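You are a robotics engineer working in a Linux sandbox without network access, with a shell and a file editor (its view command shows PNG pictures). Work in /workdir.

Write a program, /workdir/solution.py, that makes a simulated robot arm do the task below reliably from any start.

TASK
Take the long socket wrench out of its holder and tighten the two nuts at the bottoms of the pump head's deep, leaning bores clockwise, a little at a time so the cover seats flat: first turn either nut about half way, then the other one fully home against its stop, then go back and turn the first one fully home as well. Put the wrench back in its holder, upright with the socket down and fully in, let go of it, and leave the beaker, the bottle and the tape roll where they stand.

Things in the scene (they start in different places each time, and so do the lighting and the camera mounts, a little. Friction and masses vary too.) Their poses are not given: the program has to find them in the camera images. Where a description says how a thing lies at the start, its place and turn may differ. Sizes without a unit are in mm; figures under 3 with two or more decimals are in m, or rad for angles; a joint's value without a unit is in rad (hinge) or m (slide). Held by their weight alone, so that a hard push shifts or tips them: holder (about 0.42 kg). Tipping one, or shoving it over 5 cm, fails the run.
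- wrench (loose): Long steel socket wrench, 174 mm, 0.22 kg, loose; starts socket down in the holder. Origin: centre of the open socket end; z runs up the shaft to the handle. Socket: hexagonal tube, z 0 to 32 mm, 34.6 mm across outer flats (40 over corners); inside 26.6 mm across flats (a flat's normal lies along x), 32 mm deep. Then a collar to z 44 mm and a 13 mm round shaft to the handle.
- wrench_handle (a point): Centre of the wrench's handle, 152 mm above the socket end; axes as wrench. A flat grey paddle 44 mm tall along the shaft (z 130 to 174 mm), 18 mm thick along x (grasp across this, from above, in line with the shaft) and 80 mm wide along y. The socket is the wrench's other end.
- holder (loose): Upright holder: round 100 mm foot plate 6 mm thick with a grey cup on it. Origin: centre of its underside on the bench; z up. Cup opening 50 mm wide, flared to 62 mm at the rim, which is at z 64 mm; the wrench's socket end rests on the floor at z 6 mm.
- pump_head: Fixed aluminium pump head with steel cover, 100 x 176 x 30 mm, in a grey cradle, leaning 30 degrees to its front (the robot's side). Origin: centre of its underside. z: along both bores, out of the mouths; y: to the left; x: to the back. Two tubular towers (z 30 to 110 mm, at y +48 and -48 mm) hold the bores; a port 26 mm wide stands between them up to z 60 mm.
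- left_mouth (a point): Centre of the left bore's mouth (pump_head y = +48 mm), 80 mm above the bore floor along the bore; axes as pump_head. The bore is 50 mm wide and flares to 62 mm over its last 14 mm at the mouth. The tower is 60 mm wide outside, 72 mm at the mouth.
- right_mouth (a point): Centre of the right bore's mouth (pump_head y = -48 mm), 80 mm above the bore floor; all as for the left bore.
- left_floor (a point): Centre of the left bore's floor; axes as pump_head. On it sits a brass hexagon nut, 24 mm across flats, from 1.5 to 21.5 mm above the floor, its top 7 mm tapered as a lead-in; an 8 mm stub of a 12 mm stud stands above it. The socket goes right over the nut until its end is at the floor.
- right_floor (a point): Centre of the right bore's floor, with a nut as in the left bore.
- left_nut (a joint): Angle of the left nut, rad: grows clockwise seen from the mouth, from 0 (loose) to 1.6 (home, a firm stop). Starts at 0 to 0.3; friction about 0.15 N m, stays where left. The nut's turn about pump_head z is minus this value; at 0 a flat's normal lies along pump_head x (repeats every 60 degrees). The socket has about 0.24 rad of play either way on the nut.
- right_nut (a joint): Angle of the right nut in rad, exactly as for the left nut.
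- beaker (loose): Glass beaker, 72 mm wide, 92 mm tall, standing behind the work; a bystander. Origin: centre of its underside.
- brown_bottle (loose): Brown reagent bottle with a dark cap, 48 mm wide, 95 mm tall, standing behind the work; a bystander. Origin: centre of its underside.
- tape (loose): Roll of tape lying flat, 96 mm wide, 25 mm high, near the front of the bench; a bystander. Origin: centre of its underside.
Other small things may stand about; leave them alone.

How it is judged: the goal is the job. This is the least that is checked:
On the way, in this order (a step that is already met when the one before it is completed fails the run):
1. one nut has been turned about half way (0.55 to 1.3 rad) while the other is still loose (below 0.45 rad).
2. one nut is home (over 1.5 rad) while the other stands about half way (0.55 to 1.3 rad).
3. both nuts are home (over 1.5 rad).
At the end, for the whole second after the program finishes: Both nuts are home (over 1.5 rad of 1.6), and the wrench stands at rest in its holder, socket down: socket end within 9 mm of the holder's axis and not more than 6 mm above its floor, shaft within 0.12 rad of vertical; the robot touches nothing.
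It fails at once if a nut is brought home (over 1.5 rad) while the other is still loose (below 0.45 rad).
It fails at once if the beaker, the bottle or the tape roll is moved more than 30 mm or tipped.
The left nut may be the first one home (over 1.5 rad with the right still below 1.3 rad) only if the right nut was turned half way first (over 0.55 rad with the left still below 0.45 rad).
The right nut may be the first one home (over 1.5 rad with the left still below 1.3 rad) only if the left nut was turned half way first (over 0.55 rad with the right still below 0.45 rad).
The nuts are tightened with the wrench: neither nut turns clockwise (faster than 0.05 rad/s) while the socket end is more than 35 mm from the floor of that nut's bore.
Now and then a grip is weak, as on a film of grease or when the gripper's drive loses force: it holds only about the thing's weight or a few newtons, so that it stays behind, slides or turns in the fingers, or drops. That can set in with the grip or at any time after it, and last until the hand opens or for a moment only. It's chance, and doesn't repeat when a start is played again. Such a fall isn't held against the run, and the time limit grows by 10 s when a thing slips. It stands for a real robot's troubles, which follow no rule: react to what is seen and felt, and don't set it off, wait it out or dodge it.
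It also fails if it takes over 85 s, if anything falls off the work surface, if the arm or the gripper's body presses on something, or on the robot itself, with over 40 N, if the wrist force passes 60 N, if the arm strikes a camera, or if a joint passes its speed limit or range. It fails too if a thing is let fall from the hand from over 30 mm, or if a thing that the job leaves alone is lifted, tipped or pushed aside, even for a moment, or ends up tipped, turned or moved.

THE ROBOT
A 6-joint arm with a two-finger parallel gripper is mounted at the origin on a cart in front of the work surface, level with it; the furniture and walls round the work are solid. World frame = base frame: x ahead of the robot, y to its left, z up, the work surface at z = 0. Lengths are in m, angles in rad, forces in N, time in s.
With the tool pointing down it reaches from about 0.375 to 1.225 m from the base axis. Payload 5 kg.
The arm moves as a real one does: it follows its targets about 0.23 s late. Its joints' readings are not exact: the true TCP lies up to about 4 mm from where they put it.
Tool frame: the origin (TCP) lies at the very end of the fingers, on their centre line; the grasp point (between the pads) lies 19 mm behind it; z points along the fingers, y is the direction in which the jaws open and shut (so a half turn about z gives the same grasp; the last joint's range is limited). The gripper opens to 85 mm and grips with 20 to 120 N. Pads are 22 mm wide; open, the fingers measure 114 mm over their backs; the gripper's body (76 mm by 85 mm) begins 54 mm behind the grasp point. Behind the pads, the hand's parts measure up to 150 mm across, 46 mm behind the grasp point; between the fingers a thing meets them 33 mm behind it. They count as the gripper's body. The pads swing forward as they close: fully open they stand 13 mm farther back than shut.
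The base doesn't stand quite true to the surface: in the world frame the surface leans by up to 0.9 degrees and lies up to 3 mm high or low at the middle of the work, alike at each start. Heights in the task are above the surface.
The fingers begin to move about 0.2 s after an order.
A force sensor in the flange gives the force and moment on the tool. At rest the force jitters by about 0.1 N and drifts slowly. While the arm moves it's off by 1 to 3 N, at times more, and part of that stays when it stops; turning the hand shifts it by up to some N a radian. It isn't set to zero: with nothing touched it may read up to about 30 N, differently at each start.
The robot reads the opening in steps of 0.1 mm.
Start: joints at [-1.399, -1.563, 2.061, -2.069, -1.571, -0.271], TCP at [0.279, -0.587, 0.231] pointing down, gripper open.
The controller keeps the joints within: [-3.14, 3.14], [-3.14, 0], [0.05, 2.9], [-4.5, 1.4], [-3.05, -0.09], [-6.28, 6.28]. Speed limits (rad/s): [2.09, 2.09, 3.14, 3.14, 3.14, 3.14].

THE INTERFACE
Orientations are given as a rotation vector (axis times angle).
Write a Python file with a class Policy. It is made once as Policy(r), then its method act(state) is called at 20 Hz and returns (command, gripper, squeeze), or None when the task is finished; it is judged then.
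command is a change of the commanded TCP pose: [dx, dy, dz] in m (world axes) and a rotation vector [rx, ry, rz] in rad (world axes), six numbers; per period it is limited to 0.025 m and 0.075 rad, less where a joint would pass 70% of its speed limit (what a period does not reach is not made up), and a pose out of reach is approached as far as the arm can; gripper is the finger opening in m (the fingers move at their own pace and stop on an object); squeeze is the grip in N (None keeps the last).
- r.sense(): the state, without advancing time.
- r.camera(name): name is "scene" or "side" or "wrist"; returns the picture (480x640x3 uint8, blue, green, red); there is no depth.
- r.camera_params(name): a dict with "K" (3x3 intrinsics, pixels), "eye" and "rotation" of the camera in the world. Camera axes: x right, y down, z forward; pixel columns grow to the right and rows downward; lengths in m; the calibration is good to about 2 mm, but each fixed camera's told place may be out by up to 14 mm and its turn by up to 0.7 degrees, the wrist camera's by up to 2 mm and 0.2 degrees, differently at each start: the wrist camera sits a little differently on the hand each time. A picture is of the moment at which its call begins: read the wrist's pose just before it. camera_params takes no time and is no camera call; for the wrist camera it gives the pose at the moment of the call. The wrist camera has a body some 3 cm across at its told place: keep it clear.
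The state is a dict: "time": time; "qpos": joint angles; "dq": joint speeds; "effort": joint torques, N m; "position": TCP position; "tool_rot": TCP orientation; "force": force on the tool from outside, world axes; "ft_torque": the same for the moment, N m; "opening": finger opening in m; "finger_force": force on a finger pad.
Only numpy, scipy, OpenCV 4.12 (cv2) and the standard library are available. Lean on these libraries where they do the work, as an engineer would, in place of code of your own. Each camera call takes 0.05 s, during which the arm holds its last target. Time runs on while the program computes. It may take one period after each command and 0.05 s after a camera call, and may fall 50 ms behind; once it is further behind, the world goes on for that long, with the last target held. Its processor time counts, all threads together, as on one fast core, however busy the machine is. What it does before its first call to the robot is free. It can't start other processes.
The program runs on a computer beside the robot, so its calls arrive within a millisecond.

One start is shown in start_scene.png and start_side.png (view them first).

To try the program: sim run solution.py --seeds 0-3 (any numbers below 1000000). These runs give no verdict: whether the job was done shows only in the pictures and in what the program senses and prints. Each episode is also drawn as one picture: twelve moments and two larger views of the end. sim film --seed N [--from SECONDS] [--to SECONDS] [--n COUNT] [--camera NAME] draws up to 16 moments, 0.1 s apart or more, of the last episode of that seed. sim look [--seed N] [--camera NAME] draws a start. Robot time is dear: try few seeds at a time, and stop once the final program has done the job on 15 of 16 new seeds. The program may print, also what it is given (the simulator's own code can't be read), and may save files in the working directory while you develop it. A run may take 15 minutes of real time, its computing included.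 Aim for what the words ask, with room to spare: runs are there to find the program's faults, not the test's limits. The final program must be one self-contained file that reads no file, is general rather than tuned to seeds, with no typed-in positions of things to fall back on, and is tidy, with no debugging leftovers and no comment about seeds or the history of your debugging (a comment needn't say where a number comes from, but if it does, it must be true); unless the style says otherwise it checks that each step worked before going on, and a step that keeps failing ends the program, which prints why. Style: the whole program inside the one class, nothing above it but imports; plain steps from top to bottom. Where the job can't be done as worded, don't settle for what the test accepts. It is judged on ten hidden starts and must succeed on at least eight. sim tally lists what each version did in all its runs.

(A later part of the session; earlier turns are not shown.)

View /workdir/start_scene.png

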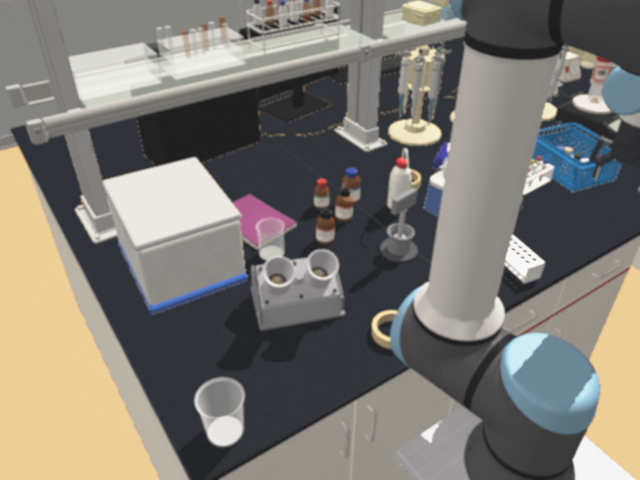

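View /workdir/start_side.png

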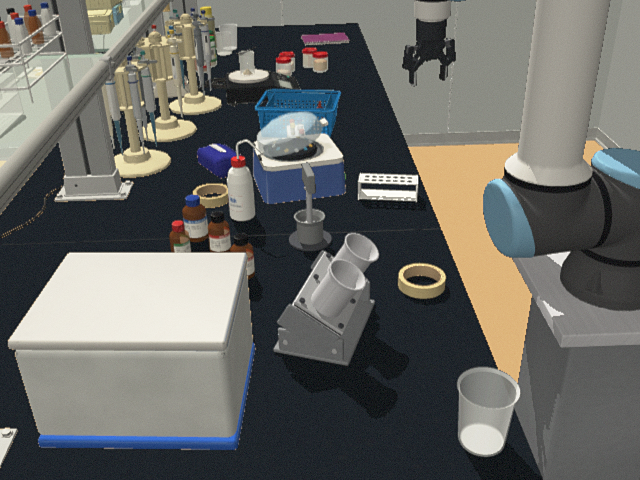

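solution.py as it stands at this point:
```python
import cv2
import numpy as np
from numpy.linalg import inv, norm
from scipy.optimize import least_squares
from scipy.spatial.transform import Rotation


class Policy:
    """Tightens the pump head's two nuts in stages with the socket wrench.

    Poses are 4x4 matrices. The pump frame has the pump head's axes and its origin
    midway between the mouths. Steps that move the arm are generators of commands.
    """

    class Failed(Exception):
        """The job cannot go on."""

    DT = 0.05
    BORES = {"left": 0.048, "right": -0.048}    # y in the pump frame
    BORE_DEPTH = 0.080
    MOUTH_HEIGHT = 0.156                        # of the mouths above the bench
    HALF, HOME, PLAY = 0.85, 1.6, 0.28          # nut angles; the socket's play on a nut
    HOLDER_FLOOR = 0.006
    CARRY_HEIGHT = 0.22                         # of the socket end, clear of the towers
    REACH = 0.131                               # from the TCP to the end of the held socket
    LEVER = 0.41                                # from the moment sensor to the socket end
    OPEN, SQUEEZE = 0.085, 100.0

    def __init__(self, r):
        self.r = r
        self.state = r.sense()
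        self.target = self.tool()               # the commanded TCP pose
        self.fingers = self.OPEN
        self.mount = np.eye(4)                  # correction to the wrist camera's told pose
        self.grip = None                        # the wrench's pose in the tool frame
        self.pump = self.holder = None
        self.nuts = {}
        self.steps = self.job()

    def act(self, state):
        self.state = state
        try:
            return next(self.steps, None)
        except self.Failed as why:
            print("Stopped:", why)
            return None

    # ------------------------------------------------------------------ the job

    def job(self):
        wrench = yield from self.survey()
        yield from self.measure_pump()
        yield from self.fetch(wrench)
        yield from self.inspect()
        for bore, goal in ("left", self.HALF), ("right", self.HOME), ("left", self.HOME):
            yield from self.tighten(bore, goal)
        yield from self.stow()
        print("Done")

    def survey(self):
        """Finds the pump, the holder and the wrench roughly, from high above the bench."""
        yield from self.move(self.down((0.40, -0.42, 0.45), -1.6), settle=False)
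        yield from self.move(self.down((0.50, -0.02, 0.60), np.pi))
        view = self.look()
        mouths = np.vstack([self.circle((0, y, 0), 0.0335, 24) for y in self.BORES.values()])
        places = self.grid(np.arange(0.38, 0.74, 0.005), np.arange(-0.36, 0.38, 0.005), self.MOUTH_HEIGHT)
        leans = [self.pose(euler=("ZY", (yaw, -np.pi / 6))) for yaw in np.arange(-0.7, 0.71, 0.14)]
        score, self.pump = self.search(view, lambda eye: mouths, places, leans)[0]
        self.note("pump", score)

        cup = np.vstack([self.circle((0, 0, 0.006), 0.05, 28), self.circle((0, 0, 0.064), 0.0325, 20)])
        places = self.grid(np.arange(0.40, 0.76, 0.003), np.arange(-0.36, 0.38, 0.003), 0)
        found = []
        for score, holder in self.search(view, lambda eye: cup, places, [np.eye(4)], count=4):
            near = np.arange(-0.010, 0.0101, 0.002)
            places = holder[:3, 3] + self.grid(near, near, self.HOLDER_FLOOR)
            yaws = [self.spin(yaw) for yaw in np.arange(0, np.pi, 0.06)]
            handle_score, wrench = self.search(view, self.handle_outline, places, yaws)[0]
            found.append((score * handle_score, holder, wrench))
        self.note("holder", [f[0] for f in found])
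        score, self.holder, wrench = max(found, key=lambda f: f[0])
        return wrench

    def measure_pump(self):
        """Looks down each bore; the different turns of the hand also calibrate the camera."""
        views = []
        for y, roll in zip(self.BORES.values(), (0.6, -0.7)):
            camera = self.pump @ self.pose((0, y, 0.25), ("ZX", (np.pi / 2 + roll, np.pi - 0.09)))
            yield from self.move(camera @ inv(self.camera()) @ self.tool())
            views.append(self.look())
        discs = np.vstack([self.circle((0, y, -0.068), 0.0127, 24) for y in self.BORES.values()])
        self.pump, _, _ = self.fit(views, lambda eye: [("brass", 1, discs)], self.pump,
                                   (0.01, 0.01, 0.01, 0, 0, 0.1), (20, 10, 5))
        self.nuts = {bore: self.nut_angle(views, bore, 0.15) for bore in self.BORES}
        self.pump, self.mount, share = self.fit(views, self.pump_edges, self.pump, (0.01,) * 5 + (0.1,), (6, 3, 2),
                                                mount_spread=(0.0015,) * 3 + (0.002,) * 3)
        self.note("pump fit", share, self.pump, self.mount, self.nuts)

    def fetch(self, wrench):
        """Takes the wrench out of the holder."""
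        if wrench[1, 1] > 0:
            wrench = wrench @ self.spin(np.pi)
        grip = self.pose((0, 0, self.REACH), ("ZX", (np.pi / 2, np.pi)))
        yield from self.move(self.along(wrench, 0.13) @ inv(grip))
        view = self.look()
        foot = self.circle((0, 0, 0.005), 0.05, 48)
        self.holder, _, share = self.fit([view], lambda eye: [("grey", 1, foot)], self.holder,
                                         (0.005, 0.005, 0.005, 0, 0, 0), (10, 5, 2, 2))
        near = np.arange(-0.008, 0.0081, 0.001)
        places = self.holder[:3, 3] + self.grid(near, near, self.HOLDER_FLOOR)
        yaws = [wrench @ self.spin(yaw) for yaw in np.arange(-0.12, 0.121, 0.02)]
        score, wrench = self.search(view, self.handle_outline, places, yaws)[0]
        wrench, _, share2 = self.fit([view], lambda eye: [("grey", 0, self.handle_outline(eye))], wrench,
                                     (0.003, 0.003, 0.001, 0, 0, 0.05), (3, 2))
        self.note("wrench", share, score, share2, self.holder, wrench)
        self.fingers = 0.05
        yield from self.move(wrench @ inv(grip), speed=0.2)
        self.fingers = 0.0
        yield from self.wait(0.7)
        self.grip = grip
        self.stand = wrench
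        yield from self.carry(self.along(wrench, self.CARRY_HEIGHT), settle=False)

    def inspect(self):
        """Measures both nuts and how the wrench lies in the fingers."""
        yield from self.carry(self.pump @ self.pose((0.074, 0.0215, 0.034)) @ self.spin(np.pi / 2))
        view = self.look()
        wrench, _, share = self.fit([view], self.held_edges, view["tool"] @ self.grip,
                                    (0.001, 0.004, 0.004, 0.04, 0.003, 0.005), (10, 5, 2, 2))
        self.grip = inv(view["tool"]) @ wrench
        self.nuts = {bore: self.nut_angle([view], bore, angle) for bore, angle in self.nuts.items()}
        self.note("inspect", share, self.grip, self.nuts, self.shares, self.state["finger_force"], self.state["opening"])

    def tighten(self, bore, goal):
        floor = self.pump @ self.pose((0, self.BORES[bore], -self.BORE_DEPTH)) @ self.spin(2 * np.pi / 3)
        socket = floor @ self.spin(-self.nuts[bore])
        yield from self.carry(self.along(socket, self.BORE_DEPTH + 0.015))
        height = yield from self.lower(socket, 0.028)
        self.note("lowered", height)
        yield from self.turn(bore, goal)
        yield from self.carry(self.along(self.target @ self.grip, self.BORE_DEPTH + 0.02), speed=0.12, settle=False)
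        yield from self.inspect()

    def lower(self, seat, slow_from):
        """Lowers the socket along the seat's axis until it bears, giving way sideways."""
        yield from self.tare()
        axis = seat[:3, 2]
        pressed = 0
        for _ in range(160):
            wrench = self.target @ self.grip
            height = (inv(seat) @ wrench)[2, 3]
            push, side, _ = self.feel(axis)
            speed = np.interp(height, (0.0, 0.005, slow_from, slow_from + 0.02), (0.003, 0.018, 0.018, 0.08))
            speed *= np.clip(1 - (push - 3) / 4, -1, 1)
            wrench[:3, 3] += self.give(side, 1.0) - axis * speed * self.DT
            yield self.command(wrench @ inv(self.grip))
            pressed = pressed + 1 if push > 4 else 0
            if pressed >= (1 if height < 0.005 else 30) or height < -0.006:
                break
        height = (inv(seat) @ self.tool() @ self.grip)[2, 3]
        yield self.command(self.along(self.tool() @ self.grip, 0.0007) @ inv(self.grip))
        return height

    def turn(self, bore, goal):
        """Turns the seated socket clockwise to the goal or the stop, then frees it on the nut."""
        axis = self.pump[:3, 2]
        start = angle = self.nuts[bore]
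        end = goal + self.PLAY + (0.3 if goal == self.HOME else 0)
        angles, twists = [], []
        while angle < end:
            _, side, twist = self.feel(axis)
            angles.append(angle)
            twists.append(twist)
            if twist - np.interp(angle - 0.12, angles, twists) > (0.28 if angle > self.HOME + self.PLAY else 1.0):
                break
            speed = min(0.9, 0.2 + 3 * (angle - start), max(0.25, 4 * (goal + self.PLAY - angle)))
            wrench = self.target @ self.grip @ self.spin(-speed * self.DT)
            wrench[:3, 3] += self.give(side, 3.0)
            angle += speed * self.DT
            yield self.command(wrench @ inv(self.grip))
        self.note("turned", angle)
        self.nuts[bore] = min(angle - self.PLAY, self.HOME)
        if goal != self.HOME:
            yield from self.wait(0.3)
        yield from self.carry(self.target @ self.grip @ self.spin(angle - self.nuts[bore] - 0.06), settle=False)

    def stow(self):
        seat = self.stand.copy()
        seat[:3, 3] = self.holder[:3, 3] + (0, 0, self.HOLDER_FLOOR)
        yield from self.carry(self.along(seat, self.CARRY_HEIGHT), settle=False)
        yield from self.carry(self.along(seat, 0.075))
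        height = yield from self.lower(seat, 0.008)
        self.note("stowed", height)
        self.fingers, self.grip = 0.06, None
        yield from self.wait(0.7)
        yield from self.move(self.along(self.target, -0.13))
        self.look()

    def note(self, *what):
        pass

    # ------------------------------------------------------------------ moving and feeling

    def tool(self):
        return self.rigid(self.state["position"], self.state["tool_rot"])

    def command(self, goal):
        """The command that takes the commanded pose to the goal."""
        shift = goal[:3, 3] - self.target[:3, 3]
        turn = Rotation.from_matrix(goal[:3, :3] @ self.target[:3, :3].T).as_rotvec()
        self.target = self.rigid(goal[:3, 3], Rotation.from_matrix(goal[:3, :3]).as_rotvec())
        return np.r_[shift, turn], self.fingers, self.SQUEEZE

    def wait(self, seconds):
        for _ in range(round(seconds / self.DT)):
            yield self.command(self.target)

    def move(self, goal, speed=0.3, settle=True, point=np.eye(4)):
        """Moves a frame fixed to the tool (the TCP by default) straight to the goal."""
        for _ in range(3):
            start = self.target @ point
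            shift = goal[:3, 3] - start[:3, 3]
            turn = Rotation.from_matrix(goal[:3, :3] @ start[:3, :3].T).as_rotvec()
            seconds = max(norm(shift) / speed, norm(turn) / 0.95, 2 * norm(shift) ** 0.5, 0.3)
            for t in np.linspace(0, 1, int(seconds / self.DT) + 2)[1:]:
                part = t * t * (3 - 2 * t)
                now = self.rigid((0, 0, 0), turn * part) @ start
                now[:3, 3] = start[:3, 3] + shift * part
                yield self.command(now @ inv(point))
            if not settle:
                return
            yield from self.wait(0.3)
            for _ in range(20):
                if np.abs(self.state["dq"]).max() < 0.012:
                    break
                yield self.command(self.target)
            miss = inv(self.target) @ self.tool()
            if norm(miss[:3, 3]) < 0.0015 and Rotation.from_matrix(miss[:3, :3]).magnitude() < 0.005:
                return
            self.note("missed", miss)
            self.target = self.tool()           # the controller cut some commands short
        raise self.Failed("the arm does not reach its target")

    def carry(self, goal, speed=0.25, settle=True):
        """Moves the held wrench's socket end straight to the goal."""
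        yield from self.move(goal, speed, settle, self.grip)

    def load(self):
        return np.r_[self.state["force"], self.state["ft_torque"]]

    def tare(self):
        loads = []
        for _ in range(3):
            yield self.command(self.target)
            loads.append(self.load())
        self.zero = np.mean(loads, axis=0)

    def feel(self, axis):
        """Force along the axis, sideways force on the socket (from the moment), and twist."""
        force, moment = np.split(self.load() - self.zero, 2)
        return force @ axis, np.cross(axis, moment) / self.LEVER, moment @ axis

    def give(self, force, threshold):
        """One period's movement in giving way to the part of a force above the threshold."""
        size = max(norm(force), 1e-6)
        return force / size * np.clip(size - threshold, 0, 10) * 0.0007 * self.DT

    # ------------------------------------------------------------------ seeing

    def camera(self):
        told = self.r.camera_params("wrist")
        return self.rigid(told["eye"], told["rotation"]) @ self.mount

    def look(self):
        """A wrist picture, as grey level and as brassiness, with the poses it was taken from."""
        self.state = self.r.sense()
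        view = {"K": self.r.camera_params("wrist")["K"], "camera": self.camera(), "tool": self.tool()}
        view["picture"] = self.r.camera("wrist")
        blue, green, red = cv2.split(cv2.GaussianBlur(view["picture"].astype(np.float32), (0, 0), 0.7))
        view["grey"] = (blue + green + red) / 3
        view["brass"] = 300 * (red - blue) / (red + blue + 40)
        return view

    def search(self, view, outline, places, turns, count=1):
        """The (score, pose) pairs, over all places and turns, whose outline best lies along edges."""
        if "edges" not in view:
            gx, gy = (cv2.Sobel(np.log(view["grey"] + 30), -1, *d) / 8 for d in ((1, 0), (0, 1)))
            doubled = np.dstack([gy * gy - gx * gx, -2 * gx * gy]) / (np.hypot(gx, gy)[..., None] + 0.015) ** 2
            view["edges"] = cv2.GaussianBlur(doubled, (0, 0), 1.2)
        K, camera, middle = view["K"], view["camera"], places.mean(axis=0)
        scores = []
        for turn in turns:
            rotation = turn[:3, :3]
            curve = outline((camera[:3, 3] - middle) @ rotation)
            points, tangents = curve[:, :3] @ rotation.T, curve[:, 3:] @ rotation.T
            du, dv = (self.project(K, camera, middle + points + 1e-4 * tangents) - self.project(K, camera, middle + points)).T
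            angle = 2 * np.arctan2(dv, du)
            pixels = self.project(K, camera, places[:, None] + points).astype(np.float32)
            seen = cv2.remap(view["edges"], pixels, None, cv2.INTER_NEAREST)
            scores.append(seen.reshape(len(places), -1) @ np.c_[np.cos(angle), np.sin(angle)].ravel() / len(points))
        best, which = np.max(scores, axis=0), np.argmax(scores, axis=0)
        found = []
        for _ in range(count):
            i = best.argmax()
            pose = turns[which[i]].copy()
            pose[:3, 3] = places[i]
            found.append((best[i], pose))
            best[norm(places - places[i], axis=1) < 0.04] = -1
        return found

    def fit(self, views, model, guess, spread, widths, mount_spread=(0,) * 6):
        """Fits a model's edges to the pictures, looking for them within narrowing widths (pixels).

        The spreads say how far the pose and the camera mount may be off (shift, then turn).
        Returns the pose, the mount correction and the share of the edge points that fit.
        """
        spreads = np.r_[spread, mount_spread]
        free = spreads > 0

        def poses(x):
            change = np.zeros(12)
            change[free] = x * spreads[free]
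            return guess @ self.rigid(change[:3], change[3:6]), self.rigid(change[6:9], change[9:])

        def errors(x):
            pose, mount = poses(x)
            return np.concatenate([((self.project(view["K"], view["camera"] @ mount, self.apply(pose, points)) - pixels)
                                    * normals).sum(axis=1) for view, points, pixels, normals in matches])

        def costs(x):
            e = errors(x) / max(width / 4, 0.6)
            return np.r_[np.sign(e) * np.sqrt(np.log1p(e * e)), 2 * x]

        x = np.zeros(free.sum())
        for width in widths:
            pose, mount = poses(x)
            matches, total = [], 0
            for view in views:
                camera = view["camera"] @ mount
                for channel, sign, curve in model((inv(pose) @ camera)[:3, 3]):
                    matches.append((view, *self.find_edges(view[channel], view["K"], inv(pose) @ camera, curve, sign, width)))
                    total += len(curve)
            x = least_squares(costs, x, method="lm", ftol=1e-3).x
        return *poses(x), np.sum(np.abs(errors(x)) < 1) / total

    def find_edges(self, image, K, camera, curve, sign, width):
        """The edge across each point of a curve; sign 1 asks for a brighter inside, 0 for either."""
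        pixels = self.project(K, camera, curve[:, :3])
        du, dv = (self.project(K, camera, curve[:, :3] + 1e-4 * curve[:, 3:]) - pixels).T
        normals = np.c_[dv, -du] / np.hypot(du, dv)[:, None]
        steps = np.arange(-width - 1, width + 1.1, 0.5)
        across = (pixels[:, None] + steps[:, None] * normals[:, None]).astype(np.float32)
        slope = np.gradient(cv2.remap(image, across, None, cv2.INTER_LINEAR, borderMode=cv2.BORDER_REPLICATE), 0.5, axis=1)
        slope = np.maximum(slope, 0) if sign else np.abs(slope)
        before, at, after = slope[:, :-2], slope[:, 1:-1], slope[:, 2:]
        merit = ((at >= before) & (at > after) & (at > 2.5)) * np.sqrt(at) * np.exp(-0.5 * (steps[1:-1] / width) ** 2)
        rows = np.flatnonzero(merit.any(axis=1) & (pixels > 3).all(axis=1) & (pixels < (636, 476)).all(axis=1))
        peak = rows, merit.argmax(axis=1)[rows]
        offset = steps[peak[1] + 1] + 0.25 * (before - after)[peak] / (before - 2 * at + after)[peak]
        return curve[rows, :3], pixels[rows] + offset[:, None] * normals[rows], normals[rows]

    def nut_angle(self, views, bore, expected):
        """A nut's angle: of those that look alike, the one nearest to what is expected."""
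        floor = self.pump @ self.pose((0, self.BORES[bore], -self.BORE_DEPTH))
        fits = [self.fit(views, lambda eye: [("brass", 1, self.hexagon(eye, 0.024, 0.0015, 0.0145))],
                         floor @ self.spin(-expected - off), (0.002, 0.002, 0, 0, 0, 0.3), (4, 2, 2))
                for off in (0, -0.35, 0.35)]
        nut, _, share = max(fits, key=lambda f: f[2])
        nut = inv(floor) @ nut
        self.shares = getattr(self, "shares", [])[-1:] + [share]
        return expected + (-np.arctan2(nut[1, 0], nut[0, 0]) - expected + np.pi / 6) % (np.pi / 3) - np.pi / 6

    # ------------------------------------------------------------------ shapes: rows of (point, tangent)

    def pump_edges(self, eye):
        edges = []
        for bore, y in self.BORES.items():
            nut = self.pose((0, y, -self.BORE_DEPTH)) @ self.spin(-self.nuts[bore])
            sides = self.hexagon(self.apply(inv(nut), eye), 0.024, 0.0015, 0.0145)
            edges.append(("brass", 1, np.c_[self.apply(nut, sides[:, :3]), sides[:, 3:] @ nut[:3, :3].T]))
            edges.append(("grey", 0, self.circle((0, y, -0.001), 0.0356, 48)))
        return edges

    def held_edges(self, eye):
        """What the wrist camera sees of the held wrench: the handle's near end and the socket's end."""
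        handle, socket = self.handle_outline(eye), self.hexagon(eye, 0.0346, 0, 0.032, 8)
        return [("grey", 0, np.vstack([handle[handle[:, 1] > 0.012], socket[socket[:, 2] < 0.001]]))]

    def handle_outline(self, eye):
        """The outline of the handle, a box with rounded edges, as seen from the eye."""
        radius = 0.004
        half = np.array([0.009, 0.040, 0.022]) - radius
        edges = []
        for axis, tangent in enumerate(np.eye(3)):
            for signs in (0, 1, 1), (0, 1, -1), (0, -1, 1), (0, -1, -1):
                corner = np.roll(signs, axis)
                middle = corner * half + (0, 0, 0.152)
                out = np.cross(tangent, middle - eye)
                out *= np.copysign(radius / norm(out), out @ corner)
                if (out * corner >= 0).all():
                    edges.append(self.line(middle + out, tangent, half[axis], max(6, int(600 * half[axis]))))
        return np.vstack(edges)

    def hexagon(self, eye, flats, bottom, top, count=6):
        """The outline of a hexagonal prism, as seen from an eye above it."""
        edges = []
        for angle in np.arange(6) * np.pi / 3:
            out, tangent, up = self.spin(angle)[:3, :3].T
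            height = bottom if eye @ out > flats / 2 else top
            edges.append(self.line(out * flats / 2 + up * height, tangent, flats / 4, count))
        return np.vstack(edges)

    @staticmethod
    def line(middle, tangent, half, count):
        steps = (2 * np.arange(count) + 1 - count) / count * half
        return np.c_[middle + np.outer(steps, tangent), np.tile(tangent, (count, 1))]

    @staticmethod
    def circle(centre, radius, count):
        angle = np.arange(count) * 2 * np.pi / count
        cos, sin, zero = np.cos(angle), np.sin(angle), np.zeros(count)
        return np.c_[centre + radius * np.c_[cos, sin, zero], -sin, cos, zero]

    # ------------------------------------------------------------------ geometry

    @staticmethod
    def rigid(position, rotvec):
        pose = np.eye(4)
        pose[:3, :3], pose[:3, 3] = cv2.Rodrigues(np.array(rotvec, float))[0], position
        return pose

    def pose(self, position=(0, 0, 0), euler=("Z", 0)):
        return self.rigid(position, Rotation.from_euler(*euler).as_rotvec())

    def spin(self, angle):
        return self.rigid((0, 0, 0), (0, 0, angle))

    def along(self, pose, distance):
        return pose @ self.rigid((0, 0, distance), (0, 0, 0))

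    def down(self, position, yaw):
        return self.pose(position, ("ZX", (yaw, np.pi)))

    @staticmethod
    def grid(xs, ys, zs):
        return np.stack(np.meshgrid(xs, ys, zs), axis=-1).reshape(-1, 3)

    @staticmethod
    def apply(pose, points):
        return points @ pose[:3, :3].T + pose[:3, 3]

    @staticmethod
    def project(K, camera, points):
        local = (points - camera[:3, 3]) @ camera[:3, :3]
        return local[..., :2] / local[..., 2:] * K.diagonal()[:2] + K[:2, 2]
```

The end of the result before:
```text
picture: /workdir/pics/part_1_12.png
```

```bash
cd /workdir; python3 - <<'E'
s=open('solution.py').read()
a=s.index('    class Failed'); b=s.index('    def survey')
s=s[:a]+'''    class Failed(Exception):
        """The job cannot go on."""

    class Slipped(Exception):
        """The wrench has moved in the fingers or left them."""

    DT = 0.05
    BORES = {"left": 0.048, "right": -0.048}    # y in the pump frame
    BORE_DEPTH = 0.080
    MOUTH_HEIGHT = 0.156                        # of the mouths above the bench
    HALF, HOME = 0.85, 1.6                      # nut angles
    LEAD = 0.30                                 # the socket's angle ahead of a nut that it drives
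    HOLDER_FLOOR = 0.006
    CARRY_HEIGHT = 0.22                         # of the socket end, clear of the towers
    REACH = 0.131                               # from the TCP to the end of the held socket
    LEVER = 0.41                                # from the moment sensor to the socket end
    OPEN, SQUEEZE = 0.085, 100.0

    def __init__(self, r):
        self.r = r
        self.state = r.sense()
        self.target = self.tool()               # the commanded TCP pose
        self.fingers = self.OPEN
        self.zero = self.load()
        self.mount = np.eye(4)                  # correction to the wrist camera's told pose
        self.true_grip = self.pose((0, 0, self.REACH), ("ZX", (np.pi / 2, np.pi)))
        self.grip = None                        # the held wrench's pose in the tool frame
        self.firm = False                       # whether the grip is relied on
        self.seat = None                        # the wrench's pose when fully in the holder or bore last used
        self.pump = self.holder = self.stand = None
        self.nuts = {}
        self.steps = self.job()

    def act(self, state):
        self.state = state
        try:
            return next(self.steps, None)
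        except self.Failed as why:
            print("Stopped:", why)
            return None

    # ------------------------------------------------------------------ the job

    def job(self):
        yield from self.survey()
        yield from self.measure_pump()
        for bore, goal in ("left", self.HALF), ("right", self.HOME), ("left", self.HOME):
            yield from self.persist(f"turn the {bore} nut to {goal} rad", self.tighten, bore, goal)
        yield from self.persist("put the wrench back", self.put_back)
        print("Done: both nuts are home and the wrench is in its holder.")

    def persist(self, what, step, *args):
        """Repeats a step until it reports success, setting the wrench down after any slip."""
        for _ in range(4):
            try:
                if (yield from step(*args)):
                    return
                print(f"Trying again to {what}.")
            except self.Slipped as why:
                print(f"Slip at {self.state['time']:.1f} s: {why}.")
                yield from self.rescue()
        raise self.Failed(f"could not {what}")

'''+s[b:]
s=s.replace('''        self.note("pump", score)
''','''        self.require(score > 0.3, "the pump head is not in sight")
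''').replace('''        self.note("holder", [f[0] for f in found])
        score, self.holder, wrench = max(found, key=lambda f: f[0])
        return wrench
''','''        score, self.holder, wrench = max(found, key=lambda f: f[0])
        self.require(score > 0.11, "the wrench in its holder is not in sight")
        self.seat = self.stand = wrench if wrench[1, 1] < 0 else wrench @ self.spin(np.pi)
''').replace('''self.note("pump fit", share, self.pump, self.mount, self.nuts)''','''self.note("pump fit", share, self.pump, self.mount, self.nuts)
        self.require(share > 0.45, "the pump head's pose could not be measured")''')
a=s.index('    def fetch'); b=s.index('    def note')
s=s[:a]+'''    def tighten(self, bore, goal):
        """Turns one nut to the goal. True if the camera then sees it there."""
        enough = goal - (0.05 if goal == self.HOME else 0.2)
        if self.grip is None:
            yield from self.fetch()
            yield from self.inspect()
        if self.nuts[bore] < enough:
            # A socket fits every 60 degrees; this choice keeps the wrist camera on the robot's side.
            floor = self.floor(bore) @ self.spin(2 * np.pi / 3)
            self.seat = floor @ self.spin(-self.nuts[bore])
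            yield from self.carry(self.along(self.seat, self.BORE_DEPTH + 0.015))
            self.check_grip(self.look())
            if (yield from self.lower(0.028)):
                yield from self.turn(bore, goal, floor)
            yield from self.lift_out(self.BORE_DEPTH + 0.02)
            yield from self.inspect()
        return self.nuts[bore] >= enough

    def put_back(self):
        """Stands the wrench in the holder. True if the camera then sees it upright and fully in."""
        if self.grip is None and self.seat is not self.stand:
            yield from self.fetch()
        if self.grip is not None:
            yield from self.stow()
        wrench = yield from self.locate()
        if wrench is not None:
            offset = wrench[:3, 3] - self.stand[:3, 3]
            self.note("final", offset * 1000, wrench)
            if norm(offset[:2]) < 0.008 and offset[2] < 0.005 and wrench[2, 2] > np.cos(0.08):
                return True
        yield from self.fetch()
        return False

    def fetch(self):
        """Takes the wrench out of the holder, or out of the bore in which it was left."""
        wrench = yield from self.locate()
        self.require(wrench is not None, "the wrench is not where it was left")
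        self.fingers = 0.05
        yield from self.move(wrench @ inv(self.true_grip), speed=0.2)
        self.fingers = 0.0
        yield from self.wait(0.7)
        self.grip, self.firm = self.true_grip, True
        if self.seat is self.stand:
            self.seat = self.stand = wrench
            yield from self.lift_out(self.CARRY_HEIGHT)
        else:
            self.seat = self.seat @ self.spin(self.yaw(inv(self.seat) @ wrench))
            yield from self.carry(self.along(self.seat, self.height() + 0.003), settle=False)
            yield from self.lift_out(self.BORE_DEPTH + 0.02)

    def locate(self):
        """Looks down on the wrench standing in its seat. Its pose, or None if it is not there."""
        yield from self.move(self.along(self.seat, 0.13) @ inv(self.true_grip))
        view = self.look()
        in_holder = self.seat is self.stand
        if in_holder:
            self.measure_holder(view)
        reach, step = (0.009, 0.001) if in_holder else (0.036, 0.0015)
        near = np.arange(-reach, reach + step / 2, step)
        tops = self.apply(self.seat, self.grid(near, near, 0.170))
        yaws = [self.seat @ self.spin(yaw) for yaw in np.linspace(-1, 1, 15) * (0.14 if in_holder else 0.42)]
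        score, top = self.search(view, lambda eye: self.handle_outline(eye + (0, 0, 0.170)) - (0, 0, 0.170, 0, 0, 0),
                                 tops, yaws)[0]
        wrench = self.along(top, -0.170)
        if not in_holder:                       # it leans, with the socket on the nut
            lean = Rotation.align_vectors(top[:3, 3] - self.seat[:3, 3], self.seat[:3, 2])[0]
            wrench[:3, :3], wrench[:3, 3] = lean.as_matrix() @ top[:3, :3], self.seat[:3, 3]
        spread = (0.003, 0.003, 0.001, 0.004, 0.004, 0.05) if in_holder else (0.001, 0.001, 0.004, 0.03, 0.03, 0.05)
        wrench, _, share = self.fit([view], lambda eye: [("grey", 0, self.handle_outline(eye))], wrench, spread, (4, 3, 2))
        self.note("wrench", score, share, inv(self.seat) @ wrench)
        return wrench if share > 0.5 else None

    def measure_holder(self, view):
        foot = self.circle((0, 0, 0.005), 0.05, 48)
        self.holder, _, share = self.fit([view], lambda eye: [("grey", 1, foot)], self.holder,
                                         (0.005, 0.005, 0.003, 0, 0, 0), (16, 8, 4, 2))
        self.note("holder", share, self.holder)
        self.require(share > 0.4, "the holder is not where it was")
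        self.stand[:3, 3] = self.holder[:3, 3] + (0, 0, self.HOLDER_FLOOR)

    def lift_out(self, height):
        """Draws the wrench out of its seat, checking part way that it comes along."""
        start = self.along(self.target @ self.grip, -self.height())
        yield from self.carry(self.along(start, 0.04), settle=False)
        yield from self.wait(0.2)
        self.check_grip(self.look())
        yield from self.carry(self.along(start, height), settle=False)

    def inspect(self):
        """Measures how the wrench lies in the fingers, and both nuts, with the camera between the bores."""
        yield from self.carry(self.pump @ self.pose((0.074, -0.0215, 0.034)) @ self.spin(np.pi / 2))
        view = self.look()
        self.grip = self.check_grip(view)
        self.nuts = {bore: self.nut_angle([view], bore, angle + 0.25) for bore, angle in self.nuts.items()}
        self.note("inspect", self.grip, self.nuts, self.shares)

    def lower(self, slow_from):
        """Lowers the socket into its seat until it bears, giving way sideways. True if it is fully in."""
        yield from self.tare()
        axis = self.seat[:3, 2]
        pressed = 0
        for _ in range(160):
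            wrench = self.target @ self.grip
            height = (inv(self.seat) @ wrench)[2, 3]
            push, side, _ = self.feel(axis)
            pressed = pressed + 1 if push > 4 else 0
            if pressed >= (1 if self.height() < 0.006 else 20) or push > 25 or height < -0.006:
                break
            speed = np.interp(height, (0.0, 0.005, slow_from, slow_from + 0.02), (0.003, 0.018, 0.018, 0.07))
            speed *= np.clip(1 - (push - 3) / 4, -1, 1)
            if pressed:                         # drop the part of the command that the arm has yet to follow
                wrench[:3, 3] += axis * max(self.height() - height - 0.0002, 0)
            wrench[:3, 3] += self.give(side, 1.0) - axis * speed * self.DT
            yield self.command(wrench @ inv(self.grip))
        reached = self.height()
        self.note("lowered", reached)
        yield self.command(self.along(wrench, reached - height + 0.0007) @ inv(self.grip))
        return reached < 0.006

    def turn(self, bore, goal, floor):
        """Turns the seated socket clockwise to the goal or the stop, then frees it on the nut.

        Forced on past the stop, the socket would ride over the nut's corners, so its angle is limited.
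        """
        start = angle = self.nuts[bore]
        end = goal + self.LEAD + (0.07 if goal == self.HOME else 0)
        angles, twists = [], []
        for _ in range(120):
            _, side, twist = self.feel(floor[:3, 2])
            reached = -self.yaw(inv(floor) @ self.tool() @ self.grip)
            self.nuts[bore] = np.clip(reached - self.LEAD, start, self.HOME)
            angles.append(reached)
            twists.append(twist)
            rise = twist - np.interp(reached - 0.06, angles, twists)
            if reached > end - 0.015 or rise > (0.1 if reached > self.HOME + self.LEAD else 0.8):
                break
            step = min(self.DT * min(0.9, 0.2 + 3 * (angle - start), 0.2 + 4 * (end - angle)), end - angle)
            angle += step
            wrench = self.target @ self.grip @ self.spin(-step)
            wrench[:3, 3] += self.give(side, 2 + 3 * (angle - start))   # the sensor drifts as the hand turns
            self.seat = floor @ self.spin(-angle)
            yield self.command(wrench @ inv(self.grip))
        self.note("turned", angle, reached, rise)
        yield from self.carry(self.target @ self.grip @ self.spin(angle - self.nuts[bore] - 0.12), settle=False)
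        yield from self.wait(0.1)

    def stow(self):
        """Carries the wrench to the holder, lowers it in and lets go."""
        self.seat = self.stand
        yield from self.move(self.stand @ self.pose((0, -0.05, self.CARRY_HEIGHT)) @ inv(self.true_grip), speed=0.25)
        view = self.look()
        self.measure_holder(view)
        self.grip = self.check_grip(view)
        yield from self.carry(self.along(self.stand, 0.075))
        self.check_grip(self.look())
        yield from self.lower(0.008)
        yield from self.release()

    def release(self):
        self.require(self.height() < 0.025, "the wrench does not go far enough in to be let go")
        self.fingers, self.grip = 0.06, None
        yield from self.wait(0.7)
        yield from self.move(self.along(self.target, -0.06), settle=False)

    def rescue(self):
        """Gets the wrench out of an unsound grip: into the seat it is still in, or else the holder."""
        for _ in range(3):
            self.firm = False
            try:
                yield from self.wait(0.1)
                offset = (inv(self.seat) @ self.tool() @ self.grip)[:3, 3]
                if norm(offset[:2]) < 0.015 and offset[2] < self.BORE_DEPTH - 0.01:
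                    yield from self.wait(0.2)
                    self.grip = self.check_grip(self.look())
                    yield from self.carry(self.along(self.seat, max(self.height(), 0.002)), settle=False)
                    yield from self.lower(0.04)
                    yield from self.release()
                else:
                    yield from self.stow()
                return
            except self.Slipped:
                if self.state["opening"] < 0.012:
                    self.fingers, self.grip = 0.06, None
                    return
        raise self.Failed("the wrench keeps moving in the fingers")

    def check_grip(self, view):
        """The wrench's pose in the hand, from a picture. Raises Slipped if a firm grip has let it move."""
        spread = (0.0007, 0.004, 0.004, 0.04, 0.002, 0.004)
        wrench, _, share = self.fit([view], self.held_edges, view["tool"] @ self.grip, spread, (5, 3, 2))
        self.note("  local", share, inv(view["tool"]) @ wrench)
        if share < 0.85:
            for guess in self.search_grip(view):
                other, _, other_share = self.fit([view], self.held_edges, guess, spread, (8, 4, 2))
                if other_share > share + 0.08:
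                    wrench, share = other, other_share
                    self.note("  wide", share, inv(view["tool"]) @ wrench)
        grip = inv(view["tool"]) @ wrench
        moved = norm((grip - self.grip)[:3, 3])
        if self.firm and moved > 0.004:
            raise self.Slipped(f"the socket has moved {1000 * moved:.0f} mm in the hand")
        return grip

    def search_grip(self, view):
        """Likely poses of the held wrench, over the ways it can slide and turn between the pads."""
        held = view["tool"] @ self.true_grip
        middles = self.apply(held, self.grid(0, np.arange(-0.012, 0.0121, 0.001), np.arange(0.116, 0.162, 0.002)))
        swings = [held @ self.pose(euler=("X", angle)) for angle in np.arange(-0.6, 0.61, 0.02)]
        found = self.search(view, lambda eye: self.held_edges(eye + (0, 0, 0.152))[0][2] - (0, 0, 0.152, 0, 0, 0),
                            middles, swings, count=4, apart=0.004, blur=2.5)
        return [self.along(pose, -0.152) for _, pose in found]

    def require(self, condition, why):
        if not condition:
            raise self.Failed(why)

'''+s[b:]
s=s.replace('''        """The command that takes the commanded pose to the goal."""
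''','''        """The command that takes the commanded pose to the goal. Watches the fingers meanwhile."""
        if self.grip is not None and self.state["opening"] < 0.012:
            raise self.Slipped("the fingers are empty")
        if self.grip is not None and self.firm and (self.state["finger_force"] < 0.6 * self.SQUEEZE or self.state["opening"] > 0.019):
            raise self.Slipped("the fingers have lost their force")
''')
s=s.replace('''    def load(self):''','''    def height(self):
        """Of the held socket's end above its seat."""
        return (inv(self.seat) @ self.tool() @ self.grip)[2, 3]

    def load(self):''')
s=s.replace("count=1):\n        \"\"\"The (score","count=1, apart=0.04, blur=1.2):\n        \"\"\"The (score").replace("axis=1) < 0.04] = -1","axis=1) < apart] = -1")
s=s.replace('''view["edges"] = cv2.GaussianBlur(doubled, (0, 0), 1.2)
''','''view["edges"] = doubled
        edges = cv2.GaussianBlur(view["edges"], (0, 0), blur)
''').replace('cv2.remap(view["edges"], pixels','cv2.remap(edges, pixels')
a=s.index('    def nut_angle'); b=s.index('    # ------------------------------------------------------------------ shapes')
s=s[:a]+'''    def nut_angle(self, views, bore, most):
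        """A nut's angle: of those that look alike, the greatest that is no more than `most`."""
        floor = self.floor(bore)
        fits = [self.fit(views, lambda eye: [("brass", 1, self.hexagon(eye, 0.024, 0.0015, 0.0145))],
                         floor @ self.spin(less - most), (0.002, 0.002, 0, 0, 0, 0.3), (4, 2, 2))
                for less in (0.25, 0.6, 0.95)]
        nut, _, share = max(fits, key=lambda f: f[2])
        self.shares = getattr(self, "shares", [])[-1:] + [share]
        self.require(share > 0.45, f"the {bore} nut cannot be seen")
        return most - (most + self.yaw(inv(floor) @ nut)) % (np.pi / 3)

'''+s[b:]
s=s.replace("self.nut_angle(views, bore, 0.15)","self.nut_angle(views, bore, 0.5)")
s=s.replace("nut = self.pose((0, y, -self.BORE_DEPTH)) @","nut = self.pose((0, y, -self.BORE_DEPTH)) @")
s=s.replace('''    def down(self''','''    def floor(self, bore):
        return self.pump @ self.pose((0, self.BORES[bore], -self.BORE_DEPTH))

    @staticmethod
    def yaw(pose):
        return np.arctan2(pose[1, 0], pose[0, 0])

    def down(self''')
open('solution.py','w').write(s)
E
cat solution.py devtail.py > dev.py; sim run dev.py --seeds 10-13
```

```text
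seed 10: ran (57.68 s, 0.88 s of it while the program computed)
  peaks (forces smoothed over 0.04 s; joint_speed as a share of its limit): {'wrist_N': 12.51, 'joint_speed': 0.64}
  printed:
    tag 274993
    7.8 pump fit 0.7113 [499.  125.1 156.1 -16.  -30.2   0.4] [ 1.9 -0.1 -0.1  0.   0.  -0. ] {'left': 0.144, 'right': 0.193}
    10.8 holder 0.7917 [ 647.4 -256.5   -2.8    0.     0.     0. ]
    10.8 wrench 0.6234 0.8919 [ 0.7  1.4 -0.2  2.6  0.  -0. ]
    13.4   local 0.7222 [ -0.5   0.  132.7  90.   -0.1 180. ]
    16.8   local 1.0 [ -1.4   0.1 132.2  90.   -0.1 179.6]
    16.8 inspect [ -1.4   0.1 132.2  90.   -0.1 179.6] {'left': 0.173, 'right': 0.215} [1. 1.]
    18.0   local 0.9074 [ -1.6   0.  132.   90.   -0.1 179.6]
    21.9 lowered -0.0014
    23.7 turned 1.15 1.1389 0.024
    24.8   local 0.9074 [ -1.6  -0.1 132.3  90.1  -0.1 179.6]
    26.6   local 1.0 [ -1.3   0.1 131.8  90.   -0.1 179.6]
    26.6 inspect [ -1.3   0.1 131.8  90.   -0.1 179.6] {'left': 0.829, 'right': 0.226} [1. 1.]
    27.8   local 0.963 [ -1.7  -0.1 132.   90.   -0.1 179.5]
    31.6 lowered -0.0013
    34.2 turned 1.97 1.9441 0.1195
    35.3   local 0.8889 [ -1.6  -0.1 131.9  90.1  -0.2 179.6]
    37.7   local 1.0 [ -1.3   0.  131.7  90.   -0.1 179.6]
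    37.7 inspect [ -1.3   0.  131.7  90.   -0.1 179.6] {'left': 0.826, 'right': 1.601} [1. 1.]
    39.0   local 0.9444 [ -1.6  -0.1 132.1  90.   -0.1 179.6]
    42.6 lowered -0.0008
    44.6 turned 1.97 1.9474 0.1161
    45.6   local 0.8519 [ -2.   -0.1 131.8  90.   -0.1 179.4]
    48.1   local 1.0 [ -1.3   0.  131.8  90.   -0.1 179.6]
    48.1 inspect [ -1.3   0.  131.8  90.   -0.1 179.6] {'left': 1.598, 'right': 1.6} [1. 1.]
    50.5 holder 1.0 [ 647.7 -257.    -4.4    0.     0.     0. ]
    50.5   local 0.9815 [ -1.4   0.1 132.1  90.   -0.1 179.6]
    51.8   local 0.7037 [ -2.1  -0.  132.1  90.   -0.1 179.4]
    54.1 lowered 0.0006
    56.3 holder 0.7708 [ 647.4 -256.4   -4.     0.     0.     0. ]
    56.3 wrench 0.6245 0.9324 [ 0.2  1.4 -0.   0.1 -0.  -0. ]
    56.3 final [-0.546 -1.33  -0.009] [ 646.8 -257.8    2.   167.7   -0.    -0. ]
    Done: both nuts are home and the wrench is in its holder.
seed 11: ran (75.55 s, 1.15 s of it while the program computed)
  peaks (forces smoothed over 0.04 s; joint_speed as a share of its limit): {'wrist_N': 10.04, 'joint_speed': 0.64}
  printed:
    tag 276010
    8.0 pump fit 0.7143 [535.  209.3 157.1 -12.6 -30.2   0.5] [ 0.1 -0.7 -0.1 -0.  -0.1  0. ] {'left': 0.203, 'right': 0.08}
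    11.3 holder 0.8125 [ 563.3 -213.2   -3.1    0.     0.     0. ]
    11.3 wrench 0.6103 0.8919 [ 0.4  1.  -0.7  1.1  0.1 -0. ]
    Slip at 13.5 s: the fingers have lost their force.
    13.8   local 0.9444 [ -1.4   0.3 133.7  90.    0.1 179.5]
    16.0 lowered 0.0
    18.3 holder 0.7708 [ 563.3 -213.1   -3.9    0.     0.     0. ]
    18.3 wrench 0.646 0.8919 [ 1.   2.  -0.1 -0.1  0.1 -0. ]
    20.9   local 0.9444 [ -1.1   0.  131.5  90.    0.  179.7]
    Slip at 21.4 s: the fingers have lost their force.
    22.6 holder 0.9792 [ 563.4 -213.3   -4.8    0.     0.     0. ]
    22.6   local 0.9444 [ -1.    0.4 133.7  90.    0.1 179.6]
    24.0   local 0.9815 [ -1.1   0.4 134.1  89.9   0.1 179.6]
    26.0 lowered 0.0014
    28.3 holder 0.7708 [ 563.3 -213.1   -4.3    0.     0.     0. ]
    28.3 wrench 0.6485 0.8784 [ 0.3  0.8  0.1 -0.1  0.  -0. ]
    30.9   local 0.9259 [ -1.    0.1 131.1  90.    0.  179.7]
    34.4   local 0.963 [ -0.8   0.3 130.6  90.    0.  179.8]
    34.4 inspect [ -0.8   0.3 130.6  90.    0.  179.8] {'left': 0.2, 'right': 0.08} [1. 1.]
    35.6   local 0.8704 [ -0.9   0.  130.6  90.    0.  179.7]
    39.2 lowered -0.0006
    41.0 turned 1.15 1.1368 -0.0137
    42.0   local 0.7963 [ -1.2  -0.1 131.5  90.    0.  179.7]
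    44.0   local 0.8889 [ -0.9   0.3 130.9  89.9   0.1 179.8]
    44.0 inspect [ -0.9   0.3 130.9  89.9   0.1 179.8] {'left': 0.837, 'right': 0.08} [1. 1.]
    45.2   local 0.8889 [ -1.1   0.1 131.3  90.    0.1 179.8]
    48.9 lowered -0.001
    51.7 turned 1.97 1.9413 0.1079
    52.7   local 0.8148 [ -1.2   0.  131.6  90.    0.1 179.7]
    55.2   local 0.9074 [ -0.8   0.4 130.7  89.9   0.1 179.8]
    55.2 inspect [ -0.8   0.4 130.7  89.9   0.1 179.8] {'left': 0.838, 'right': 1.598} [1. 1.]
    56.5   local 0.8333 [ -1.1   0.3 131.2  89.9   0.1 179.7]
    60.3 lowered -0.0007
    62.2 turned 1.97 1.9397 0.1294
    63.2   local 0.8148 [ -1.2   0.  131.7  90.    0.1 179.7]
    65.8   local 0.9259 [ -0.9   0.4 131.1  89.9   0.1 179.8]
    65.8 inspect [ -0.9   0.4 131.1  89.9   0.1 179.8] {'left': 1.602, 'right': 1.599} [1. 1.]
    68.4 holder 1.0 [ 563.4 -213.6   -4.7    0.     0.     0. ]
    68.4   local 0.9815 [ -1.    0.3 131.3  89.9   0.1 179.7]
    69.8   local 1.0 [ -1.1   0.2 131.6  89.9   0.1 179.7]
    72.0 lowered 0.0004
    74.2 holder 0.75 [ 563.3 -213.    -4.3    0.     0.     0. ]
    74.2 wrench 0.6498 0.8784 [ 0.   1.   0.  -0.1  0.  -0. ]
    74.2 final [-0.024 -1.048  0.014] [ 563.3 -214.1    1.7 -179.2    0.2   -0.1]
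    Done: both nuts are home and the wrench is in its holder.
seed 12: ran (58.43 s, 0.62 s of it while the program computed)
  peaks (forces smoothed over 0.04 s; joint_speed as a share of its limit): {'wrist_N': 11.04, 'joint_speed': 0.64}
  printed:
    tag 246981
    7.6 pump fit 0.7232 [ 477.1 -100.9  156.7  -12.6  -30.6    0.3] [ 0.6  0.9 -0.   0.  -0.  -0. ] {'left': 0.053, 'right': 0.082}
    10.9 holder 0.8125 [602.  198.9   0.3   0.    0.    0. ]
    10.9 wrench 0.6369 0.8919 [ 1.1  1.   0.3  0.3  0.1 -0. ]
    13.5   local 0.963 [ -0.7  -0.1 130.6  90.   -0.  179.6]
    16.9   local 0.9815 [ -0.5  -0.2 130.6  90.1  -0.1 179.7]
    16.9 inspect [ -0.5  -0.2 130.6  90.1  -0.1 179.7] {'left': 0.03, 'right': 0.087} [1. 1.]
    18.2   local 0.8889 [ -0.6  -0.3 130.2  90.1  -0.1 179.7]
    22.1 lowered -0.0018
    24.1 turned 1.15 1.1381 -0.0378
    25.2   local 0.8704 [ -0.4  -0.2 130.7  90.1  -0.  179.8]
    27.0   local 1.0 [ -0.4  -0.3 130.4  90.1  -0.1 179.7]
    27.0 inspect [ -0.4  -0.3 130.4  90.1  -0.1 179.7] {'left': 0.835, 'right': 0.083} [1. 1.]
    28.3   local 0.8519 [ -0.8  -0.4 130.7  90.1  -0.1 179.6]
    32.3 lowered -0.002
    35.1 turned 1.97 1.9424 0.1181
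    36.1   local 0.8889 [ -0.3  -0.3 131.   90.1  -0.1 179.9]
    38.5   local 1.0 [ -0.4  -0.3 130.2  90.1  -0.1 179.7]
    38.5 inspect [ -0.4  -0.3 130.2  90.1  -0.1 179.7] {'left': 0.837, 'right': 1.592} [1. 1.]
    39.8   local 0.8889 [ -0.7  -0.4 130.3  90.1  -0.1 179.7]
    43.7 lowered -0.0014
    45.6 turned 1.97 1.9394 0.1261
    46.6   local 0.8889 [ -0.4  -0.3 130.6  90.1  -0.1 179.8]
    49.0   local 1.0 [ -0.4  -0.3 130.2  90.1  -0.1 179.7]
    49.0 inspect [ -0.4  -0.3 130.2  90.1  -0.1 179.7] {'left': 1.603, 'right': 1.602} [1. 1.]
    51.6 holder 1.0 [602.6 198.6  -1.2   0.    0.    0. ]
    51.6   local 0.9815 [ -0.5  -0.2 130.4  90.1  -0.1 179.7]
    52.9   local 0.9444 [ -0.6  -0.2 130.5  90.1  -0.1 179.7]
    54.8 lowered 0.0027
    57.1 holder 0.8125 [601.9 198.9  -0.    0.    0.    0. ]
    57.1 wrench 0.6372 0.8919 [-0.1  0.8  0.6  0.1  0.  -0. ]
    57.1 final [ 0.196 -0.817  0.578] [ 602.1  198.1    6.6 -176.1    0.1   -0. ]
    Done: both nuts are home and the wrench is in its holder.
seed 13: ran (57.38 s, 0.63 s of it while the program computed)
  peaks (forces smoothed over 0.04 s; joint_speed as a share of its limit): {'wrist_N': 11.84, 'joint_speed': 0.64}
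  printed:
    tag 261107
    7.9 pump fit 0.6696 [540.1 249.8 159.3   1.5 -30.3   0.3] [-0.3  0.8 -0.  -0.  -0.1 -0. ] {'left': 0.291, 'right': 0.183}
    10.3 holder 0.8125 [ 619.7 -284.4   -2.6    0.     0.     0. ]
    10.3 wrench 0.61 0.8108 [ 0.1  1.2  0.2  1.7 -0.  -0. ]
    12.9   local 0.9444 [ -1.2   0.2 130.8  90.    0.  179.6]
    16.5   local 0.9815 [ -1.2   0.1 130.9  90.    0.  179.7]
    16.5 inspect [ -1.2   0.1 130.9  90.    0.  179.7] {'left': 0.27, 'right': 0.188} [1. 1.]
    17.7   local 0.9074 [ -1.4   0.1 130.8  90.   -0.  179.6]
    21.5 lowered -0.0012
    23.2 turned 1.15 1.1396 -0.0406
    24.3   local 0.9074 [ -1.1   0.2 131.2  90.    0.  179.7]
    26.1   local 0.963 [ -1.2   0.1 130.9  90.    0.  179.7]
    26.1 inspect [ -1.2   0.1 130.9  90.    0.  179.7] {'left': 0.832, 'right': 0.198} [1. 1.]
    27.3   local 0.9259 [ -1.3   0.2 130.8  90.    0.  179.6]
    31.1 lowered -0.0013
    33.8 turned 1.97 1.9478 0.1103
    34.8   local 0.8333 [ -1.    0.2 130.9  90.    0.  179.7]
    37.3   local 0.963 [ -1.2   0.2 130.7  90.    0.  179.6]
    37.3 inspect [ -1.2   0.2 130.7  90.    0.  179.6] {'left': 0.831, 'right': 1.597} [1. 1.]
    38.6   local 0.8889 [ -1.4   0.1 131.   90.    0.  179.6]
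    42.3 lowered -0.001
    44.3 turned 1.97 1.9558 0.0706
    45.4   local 0.8519 [ -1.2   0.1 130.9  90.   -0.  179.6]
    47.8   local 0.963 [ -1.2   0.2 130.7  90.    0.  179.7]
    47.8 inspect [ -1.2   0.2 130.7  90.    0.  179.7] {'left': 1.611, 'right': 1.607} [1. 1.]
    50.3 holder 1.0 [ 619.7 -285.    -3.8    0.     0.     0. ]
    50.3   local 0.9259 [ -1.1   0.3 130.8  90.    0.1 179.6]
    51.7   local 0.8889 [ -1.2   0.3 130.9  89.9   0.1 179.6]
    53.7 lowered 0.0018
    56.0 holder 0.7917 [ 619.8 -284.3   -3.8    0.     0.     0. ]
    56.0 wrench 0.5937 0.8919 [-0.1  1.4  0.8  0.1 -0.1 -0. ]
    56.0 final [-0.643 -1.197  0.812] [ 619.2 -285.5    3.   146.2   -0.1   -0.1]
    Done: both nuts are home and the wrench is in its holder.
seed 10 drawn, picture: /workdir/pics/film_23_10.png
seed 11 drawn, picture: /workdir/pics/film_23_11.png
seed 12 drawn, picture: /workdir/pics/film_23_12.png
seed 13 drawn, picture: /workdir/pics/film_23_13.png
4 run
```

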